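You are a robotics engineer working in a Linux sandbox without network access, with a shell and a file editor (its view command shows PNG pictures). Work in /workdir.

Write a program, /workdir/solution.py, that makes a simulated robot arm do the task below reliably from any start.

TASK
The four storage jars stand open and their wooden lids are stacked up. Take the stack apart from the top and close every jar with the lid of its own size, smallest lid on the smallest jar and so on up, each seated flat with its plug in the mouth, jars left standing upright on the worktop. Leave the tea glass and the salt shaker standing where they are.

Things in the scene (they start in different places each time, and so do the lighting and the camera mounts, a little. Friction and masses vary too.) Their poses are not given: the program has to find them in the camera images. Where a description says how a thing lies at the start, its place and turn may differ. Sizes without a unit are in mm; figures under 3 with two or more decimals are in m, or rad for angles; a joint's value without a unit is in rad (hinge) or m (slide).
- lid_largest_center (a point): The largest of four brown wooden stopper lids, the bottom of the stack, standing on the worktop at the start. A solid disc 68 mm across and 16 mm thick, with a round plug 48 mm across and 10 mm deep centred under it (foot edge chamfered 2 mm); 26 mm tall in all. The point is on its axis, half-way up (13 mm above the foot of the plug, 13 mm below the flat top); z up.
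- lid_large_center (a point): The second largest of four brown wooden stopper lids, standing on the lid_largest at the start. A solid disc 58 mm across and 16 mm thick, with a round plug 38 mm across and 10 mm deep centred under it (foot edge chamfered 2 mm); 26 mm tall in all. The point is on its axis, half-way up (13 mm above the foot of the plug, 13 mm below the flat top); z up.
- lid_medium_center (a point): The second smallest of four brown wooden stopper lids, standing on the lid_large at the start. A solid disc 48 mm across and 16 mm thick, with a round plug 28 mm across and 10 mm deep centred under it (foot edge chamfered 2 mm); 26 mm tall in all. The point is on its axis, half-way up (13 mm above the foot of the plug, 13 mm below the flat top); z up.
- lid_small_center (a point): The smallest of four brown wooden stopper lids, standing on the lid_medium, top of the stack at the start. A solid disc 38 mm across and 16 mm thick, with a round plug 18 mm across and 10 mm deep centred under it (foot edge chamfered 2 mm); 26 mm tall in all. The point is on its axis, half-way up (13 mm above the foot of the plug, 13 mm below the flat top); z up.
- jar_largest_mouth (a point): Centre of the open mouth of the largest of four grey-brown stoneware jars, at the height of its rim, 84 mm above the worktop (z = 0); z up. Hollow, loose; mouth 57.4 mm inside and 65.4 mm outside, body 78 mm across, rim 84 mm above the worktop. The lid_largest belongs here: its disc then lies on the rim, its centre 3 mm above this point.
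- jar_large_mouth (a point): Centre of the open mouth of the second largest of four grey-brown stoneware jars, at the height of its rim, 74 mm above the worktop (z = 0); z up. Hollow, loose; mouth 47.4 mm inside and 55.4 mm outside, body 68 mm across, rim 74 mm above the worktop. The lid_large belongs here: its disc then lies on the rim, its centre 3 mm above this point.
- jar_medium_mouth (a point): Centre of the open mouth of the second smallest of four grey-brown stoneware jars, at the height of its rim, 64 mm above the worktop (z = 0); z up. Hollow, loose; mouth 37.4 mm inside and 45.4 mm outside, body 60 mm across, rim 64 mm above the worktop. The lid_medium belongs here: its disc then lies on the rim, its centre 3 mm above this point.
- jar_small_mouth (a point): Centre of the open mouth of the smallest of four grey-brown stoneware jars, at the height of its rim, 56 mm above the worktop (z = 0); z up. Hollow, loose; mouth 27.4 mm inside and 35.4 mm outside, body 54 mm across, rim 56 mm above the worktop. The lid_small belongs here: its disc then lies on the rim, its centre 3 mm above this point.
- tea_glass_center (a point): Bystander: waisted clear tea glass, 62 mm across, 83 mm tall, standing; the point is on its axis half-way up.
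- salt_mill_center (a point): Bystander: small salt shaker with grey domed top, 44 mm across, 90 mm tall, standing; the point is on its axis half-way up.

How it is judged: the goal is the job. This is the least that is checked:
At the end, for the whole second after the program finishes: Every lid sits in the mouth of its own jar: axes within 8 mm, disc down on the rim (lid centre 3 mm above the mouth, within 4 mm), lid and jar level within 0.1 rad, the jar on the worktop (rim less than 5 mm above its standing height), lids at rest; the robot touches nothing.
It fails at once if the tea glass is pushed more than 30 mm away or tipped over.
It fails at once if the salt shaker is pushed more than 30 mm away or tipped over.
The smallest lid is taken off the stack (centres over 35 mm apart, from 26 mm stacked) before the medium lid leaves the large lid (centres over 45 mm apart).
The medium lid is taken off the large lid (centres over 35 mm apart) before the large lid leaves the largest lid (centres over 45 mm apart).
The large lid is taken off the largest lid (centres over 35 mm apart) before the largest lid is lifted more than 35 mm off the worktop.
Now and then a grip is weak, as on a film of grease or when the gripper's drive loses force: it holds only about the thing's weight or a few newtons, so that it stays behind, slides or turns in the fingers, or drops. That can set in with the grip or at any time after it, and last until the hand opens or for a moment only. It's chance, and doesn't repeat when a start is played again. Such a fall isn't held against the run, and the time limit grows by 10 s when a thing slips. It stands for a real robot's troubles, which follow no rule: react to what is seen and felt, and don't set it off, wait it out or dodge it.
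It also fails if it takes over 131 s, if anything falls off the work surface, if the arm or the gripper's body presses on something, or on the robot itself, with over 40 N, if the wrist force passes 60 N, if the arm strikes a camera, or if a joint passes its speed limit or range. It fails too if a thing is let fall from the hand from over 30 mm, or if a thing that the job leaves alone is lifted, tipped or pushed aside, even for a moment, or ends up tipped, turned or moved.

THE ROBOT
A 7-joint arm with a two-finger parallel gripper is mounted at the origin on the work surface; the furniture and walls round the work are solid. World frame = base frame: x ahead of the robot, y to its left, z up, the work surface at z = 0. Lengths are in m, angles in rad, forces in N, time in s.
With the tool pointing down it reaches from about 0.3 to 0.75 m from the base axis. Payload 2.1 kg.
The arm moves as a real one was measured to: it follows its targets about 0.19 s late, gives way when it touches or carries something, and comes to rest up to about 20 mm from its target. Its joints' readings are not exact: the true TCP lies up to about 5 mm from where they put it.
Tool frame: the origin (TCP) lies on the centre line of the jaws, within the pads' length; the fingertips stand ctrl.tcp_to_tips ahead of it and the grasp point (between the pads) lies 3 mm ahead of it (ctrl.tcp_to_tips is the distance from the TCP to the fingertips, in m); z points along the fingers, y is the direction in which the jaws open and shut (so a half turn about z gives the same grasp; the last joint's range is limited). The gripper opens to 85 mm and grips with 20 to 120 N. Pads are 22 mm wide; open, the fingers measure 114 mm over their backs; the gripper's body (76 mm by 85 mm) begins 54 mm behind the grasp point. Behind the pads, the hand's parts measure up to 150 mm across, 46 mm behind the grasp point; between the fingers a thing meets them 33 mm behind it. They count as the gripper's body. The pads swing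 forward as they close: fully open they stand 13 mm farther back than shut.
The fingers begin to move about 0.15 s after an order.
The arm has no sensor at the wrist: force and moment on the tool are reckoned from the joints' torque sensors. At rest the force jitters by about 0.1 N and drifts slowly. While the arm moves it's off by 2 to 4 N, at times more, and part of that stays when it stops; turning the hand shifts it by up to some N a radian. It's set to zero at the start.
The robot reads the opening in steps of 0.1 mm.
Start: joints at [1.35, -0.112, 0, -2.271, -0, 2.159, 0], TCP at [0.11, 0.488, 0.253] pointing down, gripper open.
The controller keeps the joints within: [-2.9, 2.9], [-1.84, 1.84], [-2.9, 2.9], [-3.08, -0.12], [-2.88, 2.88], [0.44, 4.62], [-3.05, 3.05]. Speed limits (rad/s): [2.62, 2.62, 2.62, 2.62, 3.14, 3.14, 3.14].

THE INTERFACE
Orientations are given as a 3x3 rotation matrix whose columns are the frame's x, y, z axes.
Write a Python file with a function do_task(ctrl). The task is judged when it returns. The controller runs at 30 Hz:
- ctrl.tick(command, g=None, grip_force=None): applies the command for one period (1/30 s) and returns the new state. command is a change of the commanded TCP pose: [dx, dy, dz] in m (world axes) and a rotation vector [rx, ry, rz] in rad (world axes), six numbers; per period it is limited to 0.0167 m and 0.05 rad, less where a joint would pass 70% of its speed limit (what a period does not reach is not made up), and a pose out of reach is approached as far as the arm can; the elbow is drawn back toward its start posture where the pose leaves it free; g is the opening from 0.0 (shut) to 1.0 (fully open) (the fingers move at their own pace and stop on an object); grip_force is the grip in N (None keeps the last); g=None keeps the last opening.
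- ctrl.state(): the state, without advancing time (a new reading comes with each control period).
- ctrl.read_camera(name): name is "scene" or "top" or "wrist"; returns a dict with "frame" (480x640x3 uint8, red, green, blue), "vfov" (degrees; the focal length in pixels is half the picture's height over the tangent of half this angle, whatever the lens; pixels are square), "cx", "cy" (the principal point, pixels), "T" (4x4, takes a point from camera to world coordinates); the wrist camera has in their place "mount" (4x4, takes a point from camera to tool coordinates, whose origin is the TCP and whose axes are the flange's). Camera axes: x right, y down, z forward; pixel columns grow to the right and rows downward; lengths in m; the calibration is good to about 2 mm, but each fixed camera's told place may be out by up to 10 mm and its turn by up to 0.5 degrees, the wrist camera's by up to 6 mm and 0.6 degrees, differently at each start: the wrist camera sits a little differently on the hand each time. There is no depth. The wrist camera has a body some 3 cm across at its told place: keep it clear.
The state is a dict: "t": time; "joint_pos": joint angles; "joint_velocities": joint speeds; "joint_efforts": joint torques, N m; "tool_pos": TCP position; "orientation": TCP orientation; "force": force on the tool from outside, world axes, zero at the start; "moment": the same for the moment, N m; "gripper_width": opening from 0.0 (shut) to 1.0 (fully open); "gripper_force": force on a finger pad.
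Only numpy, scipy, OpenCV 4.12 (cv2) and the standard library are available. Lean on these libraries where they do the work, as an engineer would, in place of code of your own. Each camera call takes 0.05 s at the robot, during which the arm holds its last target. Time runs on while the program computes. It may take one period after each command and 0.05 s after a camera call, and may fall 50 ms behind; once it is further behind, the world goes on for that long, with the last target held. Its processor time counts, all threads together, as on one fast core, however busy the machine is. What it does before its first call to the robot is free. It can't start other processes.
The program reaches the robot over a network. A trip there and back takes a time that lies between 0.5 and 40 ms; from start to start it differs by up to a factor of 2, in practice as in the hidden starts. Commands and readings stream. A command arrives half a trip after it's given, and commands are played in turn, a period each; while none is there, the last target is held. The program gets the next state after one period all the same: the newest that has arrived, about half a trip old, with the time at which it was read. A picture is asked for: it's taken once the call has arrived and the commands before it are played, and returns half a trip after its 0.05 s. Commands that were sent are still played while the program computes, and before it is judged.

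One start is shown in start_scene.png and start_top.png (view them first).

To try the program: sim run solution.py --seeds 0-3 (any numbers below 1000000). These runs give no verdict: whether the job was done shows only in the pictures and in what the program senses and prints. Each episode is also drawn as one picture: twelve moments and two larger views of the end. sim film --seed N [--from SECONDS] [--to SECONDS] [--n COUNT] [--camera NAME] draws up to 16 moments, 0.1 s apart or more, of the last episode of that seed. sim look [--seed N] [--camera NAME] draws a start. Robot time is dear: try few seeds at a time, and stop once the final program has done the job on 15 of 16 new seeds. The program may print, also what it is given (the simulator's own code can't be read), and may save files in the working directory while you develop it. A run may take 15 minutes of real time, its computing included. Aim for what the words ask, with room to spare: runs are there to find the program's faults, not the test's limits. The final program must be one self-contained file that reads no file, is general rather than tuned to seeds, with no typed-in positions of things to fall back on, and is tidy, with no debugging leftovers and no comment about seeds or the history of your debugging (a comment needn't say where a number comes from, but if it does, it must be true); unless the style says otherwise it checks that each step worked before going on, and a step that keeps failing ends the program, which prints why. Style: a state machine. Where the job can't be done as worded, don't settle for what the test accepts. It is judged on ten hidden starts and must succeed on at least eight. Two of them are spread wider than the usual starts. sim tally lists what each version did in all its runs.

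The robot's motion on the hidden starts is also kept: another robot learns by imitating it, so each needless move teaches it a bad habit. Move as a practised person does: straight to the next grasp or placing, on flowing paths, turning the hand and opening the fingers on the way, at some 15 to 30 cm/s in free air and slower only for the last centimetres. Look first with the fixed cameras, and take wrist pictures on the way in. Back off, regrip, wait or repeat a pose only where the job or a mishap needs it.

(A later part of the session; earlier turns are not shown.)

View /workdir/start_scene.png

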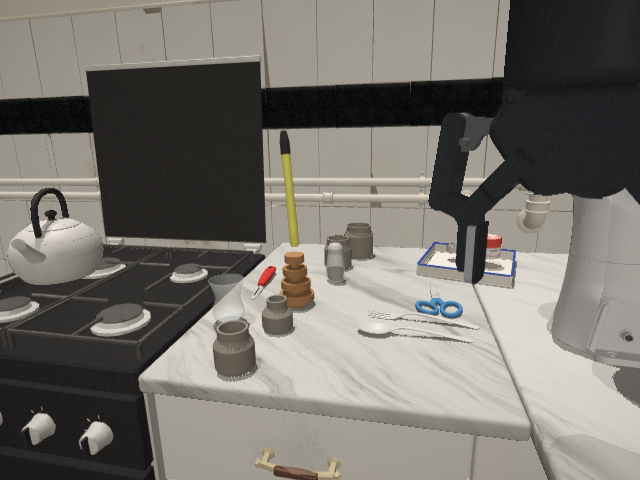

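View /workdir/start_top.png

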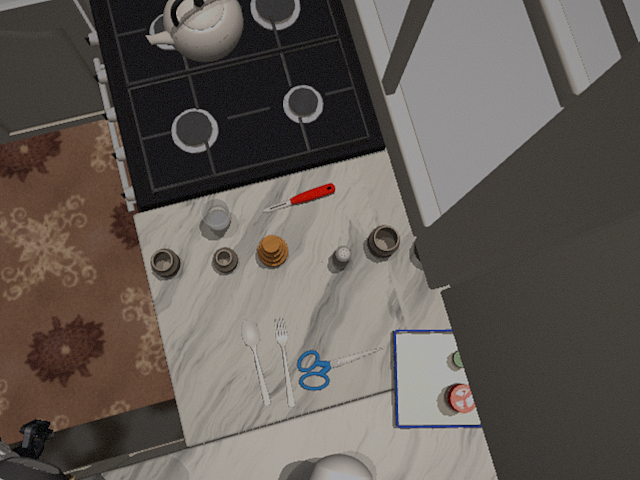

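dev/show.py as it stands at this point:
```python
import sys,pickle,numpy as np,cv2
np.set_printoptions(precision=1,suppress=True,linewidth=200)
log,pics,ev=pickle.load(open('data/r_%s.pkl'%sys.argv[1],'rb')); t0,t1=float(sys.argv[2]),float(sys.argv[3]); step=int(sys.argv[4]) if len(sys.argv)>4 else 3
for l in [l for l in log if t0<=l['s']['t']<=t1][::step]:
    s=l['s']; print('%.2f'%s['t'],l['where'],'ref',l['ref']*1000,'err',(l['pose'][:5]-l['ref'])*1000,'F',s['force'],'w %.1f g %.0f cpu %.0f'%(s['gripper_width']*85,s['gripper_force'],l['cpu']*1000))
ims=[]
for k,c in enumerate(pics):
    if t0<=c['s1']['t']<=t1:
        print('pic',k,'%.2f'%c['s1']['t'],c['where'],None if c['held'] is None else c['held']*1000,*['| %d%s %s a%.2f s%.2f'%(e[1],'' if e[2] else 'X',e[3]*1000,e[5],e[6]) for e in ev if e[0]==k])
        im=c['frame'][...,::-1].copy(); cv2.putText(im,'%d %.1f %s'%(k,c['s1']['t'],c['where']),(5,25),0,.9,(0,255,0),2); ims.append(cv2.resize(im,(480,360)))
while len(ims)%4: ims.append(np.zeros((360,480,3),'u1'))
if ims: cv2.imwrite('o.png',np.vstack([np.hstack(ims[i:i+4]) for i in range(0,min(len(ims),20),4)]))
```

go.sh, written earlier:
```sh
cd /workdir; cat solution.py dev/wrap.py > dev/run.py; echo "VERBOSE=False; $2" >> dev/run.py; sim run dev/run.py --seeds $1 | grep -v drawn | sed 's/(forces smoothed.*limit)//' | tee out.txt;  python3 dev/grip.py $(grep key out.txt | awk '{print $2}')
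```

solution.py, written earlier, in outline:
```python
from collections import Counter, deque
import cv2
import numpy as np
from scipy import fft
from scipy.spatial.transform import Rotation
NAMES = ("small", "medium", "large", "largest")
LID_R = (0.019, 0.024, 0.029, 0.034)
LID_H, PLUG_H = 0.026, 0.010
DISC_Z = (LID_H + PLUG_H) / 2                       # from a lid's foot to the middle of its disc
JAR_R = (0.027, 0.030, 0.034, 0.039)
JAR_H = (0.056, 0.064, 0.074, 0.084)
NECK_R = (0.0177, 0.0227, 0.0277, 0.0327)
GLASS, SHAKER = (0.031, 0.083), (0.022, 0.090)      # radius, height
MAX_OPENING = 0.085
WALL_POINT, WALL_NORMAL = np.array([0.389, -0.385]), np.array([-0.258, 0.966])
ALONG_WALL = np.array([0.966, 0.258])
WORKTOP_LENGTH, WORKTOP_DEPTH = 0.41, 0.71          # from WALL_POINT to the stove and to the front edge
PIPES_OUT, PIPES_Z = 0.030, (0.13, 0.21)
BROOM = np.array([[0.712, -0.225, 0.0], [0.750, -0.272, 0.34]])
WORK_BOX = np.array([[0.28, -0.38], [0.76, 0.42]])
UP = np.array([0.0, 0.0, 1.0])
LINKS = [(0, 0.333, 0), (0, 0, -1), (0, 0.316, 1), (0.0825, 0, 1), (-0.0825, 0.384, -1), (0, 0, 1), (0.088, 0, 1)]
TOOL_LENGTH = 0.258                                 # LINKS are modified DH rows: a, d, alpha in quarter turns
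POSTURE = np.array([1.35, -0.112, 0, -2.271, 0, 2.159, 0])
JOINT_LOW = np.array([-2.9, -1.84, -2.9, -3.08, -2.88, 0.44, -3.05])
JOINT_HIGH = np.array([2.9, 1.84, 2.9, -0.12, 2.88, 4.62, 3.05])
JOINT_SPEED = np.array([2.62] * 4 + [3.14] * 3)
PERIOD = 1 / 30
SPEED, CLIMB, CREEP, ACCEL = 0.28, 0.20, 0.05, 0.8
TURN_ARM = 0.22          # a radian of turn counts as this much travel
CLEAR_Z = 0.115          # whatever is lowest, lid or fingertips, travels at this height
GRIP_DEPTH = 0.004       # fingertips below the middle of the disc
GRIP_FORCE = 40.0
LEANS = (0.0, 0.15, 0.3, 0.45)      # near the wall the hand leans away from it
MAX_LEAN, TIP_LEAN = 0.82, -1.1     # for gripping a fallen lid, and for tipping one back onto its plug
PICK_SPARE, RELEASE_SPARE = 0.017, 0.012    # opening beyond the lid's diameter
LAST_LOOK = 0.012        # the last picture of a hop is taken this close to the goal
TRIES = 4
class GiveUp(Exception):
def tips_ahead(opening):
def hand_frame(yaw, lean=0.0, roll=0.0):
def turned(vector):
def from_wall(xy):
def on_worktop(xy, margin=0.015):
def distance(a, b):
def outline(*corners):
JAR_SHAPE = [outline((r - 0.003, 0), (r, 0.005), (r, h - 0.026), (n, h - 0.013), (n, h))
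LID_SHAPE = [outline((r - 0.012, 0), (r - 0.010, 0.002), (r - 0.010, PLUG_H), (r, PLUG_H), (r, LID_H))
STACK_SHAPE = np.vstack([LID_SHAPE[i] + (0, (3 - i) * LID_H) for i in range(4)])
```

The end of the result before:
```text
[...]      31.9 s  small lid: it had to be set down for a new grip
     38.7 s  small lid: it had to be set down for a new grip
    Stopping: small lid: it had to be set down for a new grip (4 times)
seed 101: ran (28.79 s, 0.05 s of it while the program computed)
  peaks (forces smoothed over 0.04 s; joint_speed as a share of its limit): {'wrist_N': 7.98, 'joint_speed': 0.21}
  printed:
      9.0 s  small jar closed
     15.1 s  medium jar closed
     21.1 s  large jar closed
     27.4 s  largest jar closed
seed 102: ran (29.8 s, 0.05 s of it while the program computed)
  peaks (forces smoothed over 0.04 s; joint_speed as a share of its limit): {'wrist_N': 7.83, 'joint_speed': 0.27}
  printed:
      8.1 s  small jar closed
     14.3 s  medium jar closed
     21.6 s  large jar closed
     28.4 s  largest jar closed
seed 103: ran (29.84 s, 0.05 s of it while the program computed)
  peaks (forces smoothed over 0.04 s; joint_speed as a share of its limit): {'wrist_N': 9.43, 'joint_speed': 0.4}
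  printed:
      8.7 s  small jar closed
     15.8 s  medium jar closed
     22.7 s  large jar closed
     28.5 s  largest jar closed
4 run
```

```bash
cd /workdir && ls -t pics | head -4; cp $(ls -t pics/film_*_100.png | head -1) a.png; sim film --seed 100 --from 5 --to 12 --n 12 --camera wrist; cp $(ls -t pics/part_*_100.png | head -1) b.png
```

View /workdir/a.png

View /workdir/b.png

```text
film_39_103.png
film_39_102.png
film_39_101.png
film_39_100.png
picture: /workdir/pics/part_3_100.png
```

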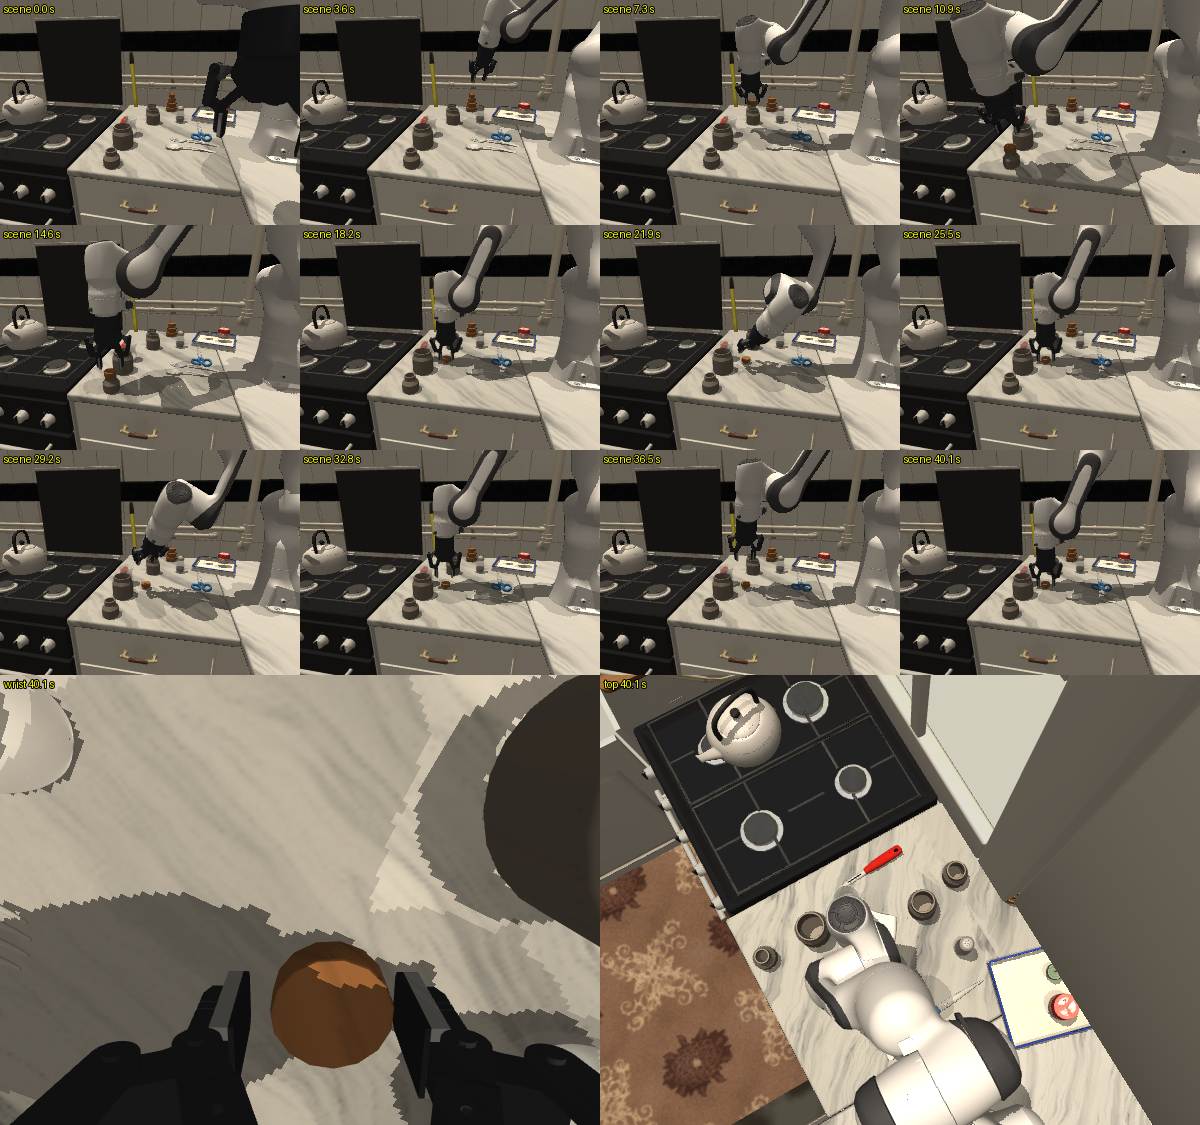

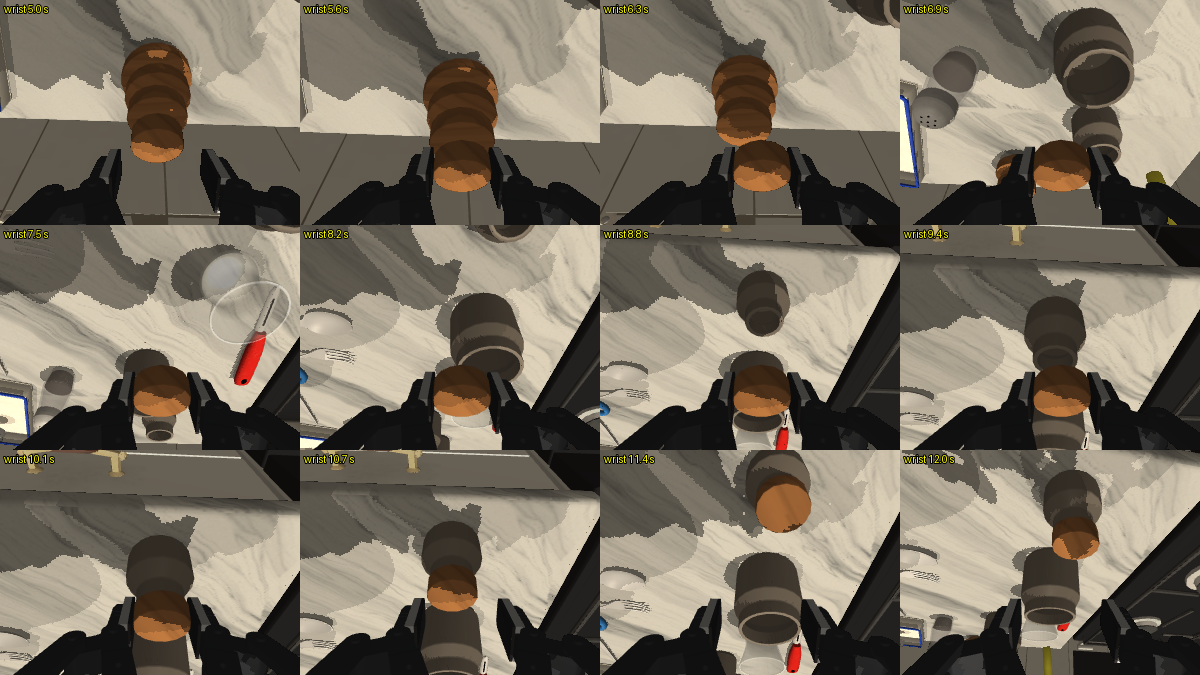

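```bash
cd /workdir && bash dev/go.sh 100 && python3 dev/show.py $(grep key out.txt | awk '{print $2}') 8.5 26 30 | cut -c1-200
```

View /workdir/o.png

```text
seed 100: ran (33.66 s, 0.06 s of it while the program computed)
  peaks : {'wrist_N': 6.76, 'joint_speed': 0.34}
  printed:
     11.1 s  small jar closed
     18.7 s  medium jar closed
     24.6 s  large jar closed
     32.3 s  largest jar closed
    cal [-2.0, -0.3, 0.4, 1.9, -5.0, 0.0, 5.9, -5.4, -34.6, -69.3, 1.6] wall [666, 179, 286, 536, 72]
    key 26207
1 run
26207 
   5.8c:36.0/40 
   15.1c:46.1/41 
   21.1c:56.2/42 
   27.1c:66.2/45
8.51 carry ref [  471.3   328.3   145.6 -1280.    450. ] err [ -1.5 -38.3   3.1   4.5  -2.1] F [-3.8  6.  -0.3] w 36.0 g 40 cpu 8
9.59 seat ref [  478.1   340.2    92.2 -1280.    450. ] err [1.3 0.9 6.  3.3 6.1] F [-3.   5.5 -0.6] w 36.0 g 40 cpu 3
10.59 reach ref [  478.1   340.2    77.3 -1280.    450. ] err [  0.1  -0.3  -0.4 -12.    3.1] F [-3.   5.4  1.3] w 48.0 g 0 cpu 74
11.68 reach ref [  480.7   162.1   137.5 -1280.    406.8] err [ 5.7 86.8 -2.2 -9.  25.2] F [-2.3  6.7 -0.6] w 65.0 g 0 cpu 5
12.68 reach ref [  484.8  -117.5   137.5 -1280.    338.9] err [ -1.   79.2   0.2 -11.3  16.3] F [-3.4  6.9  0.4] w 65.0 g 0 cpu 3
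13.84 reach ref [  485.   -278.4   108.3 -1280.    300.1] err [-8.3 -3.  15.2  1.3  1.5] F [-1.9  4.5  0.8] w 65.0 g 0 cpu 16
14.84 grasp ref [  486.1  -277.2    84.  -1280.    300. ] err [-1.3  2.9 -0.2  1.6 -9. ] F [-3.7  7.2 -0.5] w 65.0 g 0 cpu 2
15.84 carry ref [  530.   -204.2   145.9 -1095.3   300. ] err [ -31.2  -60.4   -8.7 -161.8    3.2] F [-3.6  4.7  0.1] w 46.1 g 41 cpu 6
17.01 carry ref [ 556.6 -145.8  103.2 -960.   300. ] err [ 4.4 -1.   4.1 14.3 -5.9] F [-2.8  4.9  1. ] w 46.1 g 41 cpu 0
18.01 seat ref [ 556.4 -145.6   79.  -960.   300. ] err [-0.6 -0.4  5.6  1.7 -1.1] F [-4.8  4.8  3.8] w 46.1 g 41 cpu 2
19.09 reach ref [  501.9  -247.2   132.4 -1082.6   300. ] err [42.  60.9  0.6 70.5 17.1] F [-2.5  6.4  0.6] w 66.9 g 0 cpu 0
20.25 grasp ref [  486.8  -279.1    63.1 -1120.    300. ] err [-1.   0.4 12.6  1.8 -4. ] F [-2.8  4.9 -0.8] w 75.0 g 0 cpu 7
21.25 carry ref [  486.8  -279.1    88.1 -1120.    300. ] err [  2.1  -0.6 -33.7   2.1   2.8] F [-2.6  5.6 -1.3] w 56.2 g 42 cpu 6
22.32 carry ref [  504.6   -89.    143.3 -1254.3   300. ] err [ -2.  -71.   -0.7  62.9  -8.1] F [-3.5  5.5 -0.9] w 56.2 g 42 cpu 28
23.41 seat ref [  505.    -50.8    90.9 -1280.    300. ] err [ 1.3  0.5 20.5  2.1  0.2] F [-3.3  5.7 -0.1] w 56.2 g 42 cpu 3
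24.41 reach ref [  503.6   -66.7   123.6 -1280.    300. ] err [  1.7  15.8 -29.4  -1.   -0.4] F [-2.2  4.5 -2.7] w 70.0 g 0 cpu 2
25.57 reach ref [  486.5  -280.     90.9 -1280.    300. ] err [-2.8 27.4 43.  -7.3  6.1] F [-2.8  6.7  1. ] w 84.9 g 0 cpu 5
pic 10 8.93 carry [-2.3 -0.2 33.5] | 3 [-3.8  4.5  5.2] a0.42 s0.80 | 0 [-0.7 -2.5 -1. ] a0.96 s0.71
pic 11 11.14 reach None
pic 12 13.19 reach None | 7 [-2.7 -2.4 -0. ] a0.54 s0.80 | 1 [-1.6 -1.9 -2.7] a0.83 s0.60
pic 13 13.78 reach None | 7 [1.6 3.5 0.5] a0.67 s0.84 | 5 [ 1.  -0.8 -1.4] a0.58 s0.72
pic 14 16.06 carry [-5.8  0.  31.6] | 6 [ 1.9 -1.4 -4.8] a0.38 s0.84 | 1 [ 0.1  1.9 -1.2] a0.75 s0.45
pic 15 16.64 carry [-5.8  0.  31.6] | 7 [-2.2 -1.3 -1.5] a0.58 s0.80 | 1 [-1.8  1.1  1.9] a1.00 s0.76 | 2 [2.9 6.2 3.9] a0.38 s0.88
pic 16 18.82 reach None | 7 [-1.1 -1.5  1.4] a0.29 s0.93 | 2 [0.1 0.2 0.9] a0.42 s0.72
pic 17 19.17 reach None | 7 [ 2.1 -1.7 -4.2] a0.62 s0.47
pic 18 19.68 reach None | 7 [0.8 1.7 1.8] a0.67 s0.85 | 6 [ 0.1 -1.6 -0.1] a0.58 s0.90
pic 19 22.29 carry [-6.3  0.  29.6] | 2 [ 3.  -3.2 -6.5] a0.46 s0.66
pic 20 22.84 carry [-6.3  0.  29.6] | 2 [-3.  -0.4  3.1] a0.92 s0.73
pic 21 24.72 reach None
pic 22 25.23 reach None | 7 [ 1.2 -6.1 -4.8] a1.00 s0.60
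pic 23 25.81 reach None | 7 [-0.4  4.8  4.1] a1.00 s0.87
```

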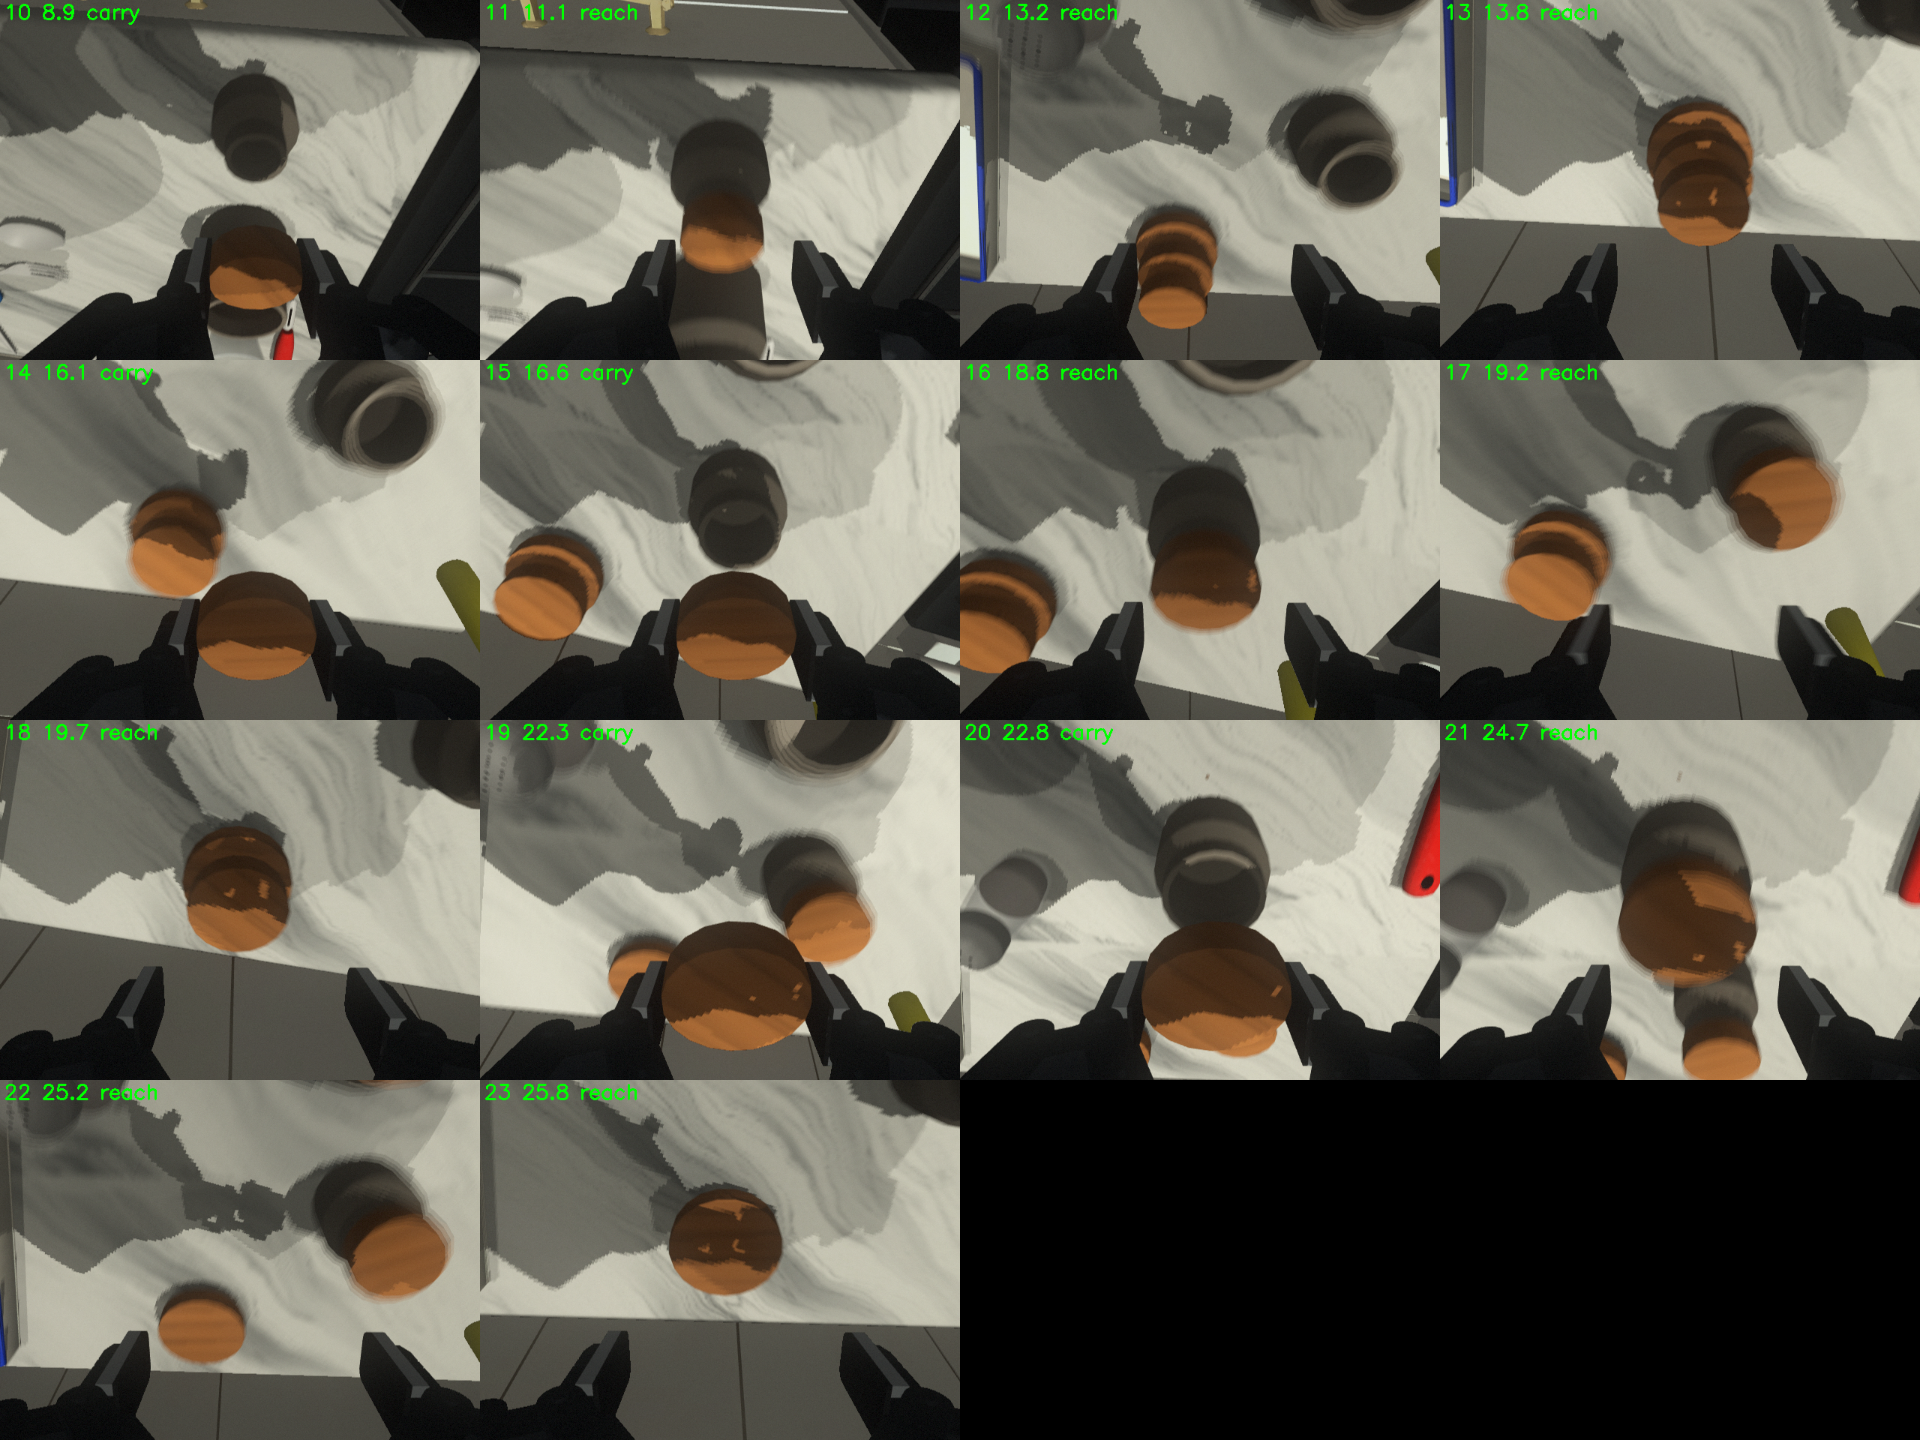

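```bash
cd /workdir && cat > dev/t11.py <<'E'
import sys; sys.path.insert(0,'.')
from solution import *
import pickle
np.set_printoptions(precision=1,suppress=True,linewidth=190)
for key in sys.argv[1:]:
  log,pics,ev=pickle.load(open('data/r_%s.pkl'%key,'rb')); print(key)
  m=Map(pics[2]['mount'])
  for k,c in enumerate(pics):
    if c['name']!='wrist' or k<3: continue
    m.x=c['x'].copy(); v=m.wrist_view(c,c['s0'],c['s1']); w=v.borders(v.wood,900,5)
    prev=pics[k-1]
    if prev['held'] is not None and c['held'] is None and c['where'] in('reach','withdraw','check') and w:
        i=prev['lid']; e=m.place(i)+(JAR_H[i]-PLUG_H)*UP
        f=Fit(v,np.vstack(w),LID_SHAPE[i],e,height_slack=.004,reach=16.,sharp=2.,rounds=8)
        print('  ',k,i,(f.place-e)*1000,'arc %.2f'%f.arc,'v',v.velocity*1000,'table %.1f'%(m.x[10]*1000))
  print('   dz lids',np.array([e[3][2]*1000 for e in ev if e[1]>=4]))
  print('   dz jars',np.array([e[3][2]*1000 for e in ev if e[1]<4]))
E
python3 dev/t11.py 26207 26829 29315 28054 29076 29377 29593 29958 26819
```

```text
26207
   11 0 [-0.5  1.9  2.8] arc 1.00 v [ 22.3 -30.  185. ] table 1.2
   16 1 [-0.5 -0.9 -0.5] arc 1.00 v [-27.3 -71.4 140.4] table -2.0
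   21 2 [-2.2  3.6  0.7] arc 0.96 v [  -2.1 -171.   109.1] table -1.8
   26 3 [ 0.1  1.7 -1.7] arc 1.00 v [ -4.4 -16.  132.1] table 1.6
   dz lids [-2.3 -0.   3.   4.1  2.9  4.1  2.  -0.   0.5 -1.4 -4.8 -1.5  1.4 -4.2  1.8 -0.1 -4.8  4.1]
   dz jars [-9.8 -3.9 -7.4  2.1  2.9 -3.2  5.2 -1.  -2.7 -1.2  1.9  3.9  0.9 -6.5  3.1  4.2  2.6]
26829
   11 0 [2.4 0.8 0.7] arc 0.96 v [  12.6 -130.6  115. ] table -3.8
   25 1 [ 0.4  1.5 -0.6] arc 1.00 v [  81.8 -115.2  121.2] table -2.2
   37 2 [ 2.4  2.1 -1.9] arc 0.92 v [ 39.5 168.7  98.2] table 0.4
   44 3 [-1.   0.3  1.4] arc 1.00 v [-13.3   2.8 131.3] table -1.4
   dz lids [-9.   8.1  8.8  2.8  1.9 -1.9 -1.4  1.9  5.1 -0.7  2.9 -0.1  2.1  1.   1.1  2.5  1.5  2.7 -0.1  1.3  0.1  1.3  2.  -1.1 -1.4  5.4  2.9]
   dz jars [-10.7 -10.6  -5.3   1.8   1.2   2.6  -3.9   2.    1.9   9.3  -7.2   0.7   0.7  -1.7  -1.9  -5.5 -10.5   4.6]
29315
   31 0 [ 0.2 -2.4 -1.6] arc 0.96 v [  8.  -41.1 167.5] table 0.7
   41 1 [ 1.  -1.  -1.1] arc 1.00 v [ 49.9 -90.9 141.8] table 0.6
   49 2 [-0.4 -0.2 -0.2] arc 0.92 v [-107.2  -75.7   94.8] table 0.6
   57 3 [ 0.3  0.8 -0.1] arc 1.00 v [-12.5  -0.6 121.4] table 0.1
   dz lids [ 2.1  0.8 -0.9  1.9 -0.3 -0.1 -0.3  1.   2.  -0.1 -0.1 -0.7 -0.6  0.3 -1.2 -0.7 -1.6 -2.1  2.7 -0.7  0.6 -2.   0.1  1.  -1.3 -1.1  0.2  0.2  1.8  0.6  0.7 -1.2  0.5  0.7  1.5 -1.2 -1.6
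 -1.  -0.6 -0.8]
   dz jars [-0.5 -0.3  0.3 -0.4  2.  -0.4 -1.8  0.2 -0.6 -1.   0.1 -0.5  1.8 -1.  -0.7 -0.1  1.5  0.7 -1.5  1.6 -0.4  1.3 -0.   3.   0.5  0.7 -0.8  1.   0.1  0.1 -1.   0.3 -1.3  0.1 -1.1 -0.5 -2.
 -1.3 -1.4  1.3 -1.8 -1.2 -0.8  0.1  3.8 -0.6 -2.4 -0.2 -0.5 -0.3 -0.1 -0.3 -1.1 -0.5  0.6 -0.8 -0.1  1.1 -0.3 -0.   0.7  0. ]
28054
   10 0 [ 0.5 -1.3 -1.1] arc 1.00 v [ 18.8 -64.  155.2] table -1.5
   18 1 [ 2.6 -1.5  0.7] arc 1.00 v [  13.9 -125.   117.2] table -1.6
   27 2 [ 2.9 -2.7 -0.8] arc 0.88 v [   9.5 -235.    68.9] table -0.5
   35 3 [ 1.7  0.1 -0.7] arc 1.00 v [-12.8   3.8 146. ] table -0.0
   dz lids [-4.2  0.7  3.7  3.1 -0.4  1.6 -0.4  2.8  1.9  1.1  2.1 -0.3  2.8  1.5  0.6 -0.   0.7 -0.4 -3.   0.5 -1.  -0.5]
   dz jars [-6.7  0.3 -0.1 -0.   0.5 -0.9 -2.2 -1.7 -3.   0.5 -0.8 -2.4 -0.3 -0.2 -0.3 -0.8  1.4  0.7  1.8  0.   0.5 -0.7 -0.2  1.3  0.4  2.5]
29076
   11 0 [ 2.4 -0.5 -1.7] arc 1.00 v [  9.5  56.2 172.1] table -1.2
   20 1 [ 4.  -0.3 -1.2] arc 0.92 v [ -0.8 110.2 142.6] table -0.6
   28 2 [0.2 0.8 0.3] arc 0.96 v [  91.6 -140.5   83.5] table -0.9
   36 3 [ 4.3 -2.2 -1. ] arc 0.96 v [-12.4   2.4 146.7] table 0.0
   dz lids [-1.3  0.6 -1.  -1.   0.2 -0.4  0.  -0.4 -1.2 -0.3  0.1 -0.8 -0.9 -1.4  0.2 -0.9  0.6 -0.5 -1.  -0.4  0.3 -0.1 -1.4 -0.5]
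   dz jars [-1.3 -0.3 -1.1  0.6 -0.6  1.5 -1.2 -1.6  0.6  4.4 -0.9 -0.7  0.4 -0.7  0.9 -0.1  0.1  0.1  0.1  0.7 -0.5  1.2  1.7  1.   0.8 -1.4 -0.2  0.9  3.3 -0.5  1.8]
29377
   11 0 [ 0.4  0.6 -1.7] arc 0.92 v [ 27.8 100.5 146.7] table -1.7
   19 1 [ 1.4  0.4 -1.1] arc 1.00 v [-93.8 -53.8 102.2] table -0.7
   26 2 [ 0.5  0.2 -0.1] arc 1.00 v [ 15.7 -73.8  84.8] table -0.7
   35 3 [ 0.3 -0.5 -0.1] arc 1.00 v [ -6.5   8.1 137.8] table 0.7
   dz lids [-0.3  0.6  0.9  2.  -1.   0.9  0.5 -1.2  0.7  1.4 -0.4  0.5  1.5  3.8  1.3 -0.7 -0.4  1.3  3.4  0.1 -0.8 -0.3 -0.5  0.1  0.6 -0.7  0.   0.   0.4]
   dz jars [-1.6 -3.6  1.9 -1.1 -2.1 -2.3 -1.3  0.2 -0.  -1.3  1.  -0.4 -0.7  0.2 -1.6  0.5 -0.2 -0.3  0.3  1.9  0.8]
29593
   11 0 [-0.6  0.1 -1.6] arc 1.00 v [-22.8  27.2 154.3] table 0.4
   20 1 [ 1.2 -0.7 -1.4] arc 0.96 v [-27.9 112.3 109.7] table 0.3
   28 2 [ 1.4  0.3 -1.2] arc 0.88 v [ -43.8 -117.7   78.3] table 0.6
   37 3 [ 1.5  1.2 -0.8] arc 1.00 v [ -2.5  -5.9 141.9] table 0.1
   dz lids [-0.5  3.1  0.4  0.6 -2.1  0.1 -0.7  0.2 -0.8  0.4 -1.   0.9 -0.9  1.7 -0.8 -0.6 -0.6  0.1 -0.6  1.  -0.6 -0.5  0.7  1.3  2.2 -0.2 -0.6 -0.4 -1.1]
   dz jars [ 3.2 -1.5  0.5 -1.7  0.3  1.5 -1.2  0.4  0.2  1.   0.7  0.4 -1.2 -0.8  0.1 -0.3 -1.  -0.6  1.2]
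29958
   11 0 [-0.6  0.4 -1.6] arc 0.96 v [-11.   65.5 145.7] table -0.1
   20 1 [ 0.5 -1.8 -0.8] arc 1.00 v [ -22.2 -127.1  114.3] table 0.7
   29 2 [ 1.9 -3.2 -0.5] arc 0.92 v [  59.1 -157.3   83.1] table 0.2
   38 3 [-0.6 -1.3 -0.5] arc 1.00 v [  0.7   9.5 141.5] table 0.4
   dz lids [ 2.4  3.2  2.4  1.6 -0.9  1.1 -1.   0.5 -0.4 -3.2  1.2 -0.3  1.5 -1.3  2.   1.4 -0.4 -0.2 -1.4 -0.7  0.   0.1]
   dz jars [-2.2 -1.5 -1.   0.8 -1.3 -1.2 -2.   0.6  0.6  1.2 -4.1 -0.8 -5.2  1.3  4.7 -2.3 -1.3 -0.5  0.7]
26819
   11 0 [ 0.5 -1.4 -0.7] arc 0.92 v [ 30.  -46.8 167. ] table 1.1
   20 1 [ 1.9 -0.3 -1.8] arc 1.00 v [  37.4 -137.5  121.7] table 0.1
   29 2 [ 1.1 -1.2  1.5] arc 0.79 v [ -27.5 -216.1   69. ] table 0.5
   38 3 [ 1.3 -0.6 -0.5] arc 1.00 v [ -0.2  -7.2 140.2] table 0.0
   dz lids [ 2.6  5.   1.3  4.2  1.4  0.3  1.2 -0.8  1.1 -0.5  2.  -0.6  2.5 -0.3  2.1  0.9 -6.2  0.3  0.4]
   dz jars [-4.5 -4.4  4.  -1.8 -0.8 -9.  -0.9  3.7  5.6 -0.3  6.3 -1.1 -2.3 -2.8 -0.3  0.6 -2.7 -0.3  2.1 -4.1  2.7  0.   1.3  0.7  1.7]
```

```bash
cd /workdir && cat > dev/t12.py <<'E'
import sys; sys.path.insert(0,'.')
from solution import *
import pickle,glob
ims=[]
def plug_edge(view, foot, lid):
    angles = np.arange(24) * np.pi / 12
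    radii = LID_R[lid] - np.linspace(0.0145, 0.0085, 7)
    ring = foot + radii[:, None] * np.stack([np.cos(angles), np.sin(angles), 0 * angles], 1)[:, None]
    shade = np.log(sample(view.grey, view.project(ring)) + 5)
    return np.median(np.ptp(shade, axis=1)), view.project(ring)
for f in sorted(glob.glob('data/r_*')):
  log,pics,ev=pickle.load(open(f,'rb')); m=Map(pics[2]['mount'])
  for k,c in enumerate(pics):
    if c['name']!='wrist' or k<3 or c['held'] is not None or c['lid'] not in (0,3): continue
    m.x=c['x'].copy(); v=m.wrist_view(c,c['s0'],c['s1']); lid=c['lid']
    for b in v.borders(v.wood,900,5):
        if len(b)<40: continue
        sc,ce,ax,fl=find_fallen_lid(v,b,lid,[m.x[10]])
        if sc>.55 and abs(ax[2])>.99:
            top=v.o+(ce-v.o)*(m.x[10]+.008-v.o[2])/(ce[2]-v.o[2])+DISC_Z*UP
            e,uv=plug_edge(v,top,lid); im=c['frame'][...,::-1].copy()
            for p in uv[:,[0,-1]].reshape(-1,2): cv2.circle(im,(int(p[0]),int(p[1])),0,(0,255,0))
            im=cv2.getRectSubPix(im,(160,160),tuple(float(x) for x in v.project(ce)))
            cv2.putText(im,'%s %d %.2f'%(f[-7:-4],ax[2].round(),e),(2,14),0,.55,(255,255,0),2); ims.append((e,im))
ims=[i for e,i in sorted(ims,key=lambda p:p[0])]
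while len(ims)%11: ims.append(0*ims[0])
cv2.imwrite('o.png',np.vstack([np.hstack(ims[i:i+11]) for i in range(0,len(ims),11)]))
E
python3 dev/t12.py
```

View /workdir/o.png

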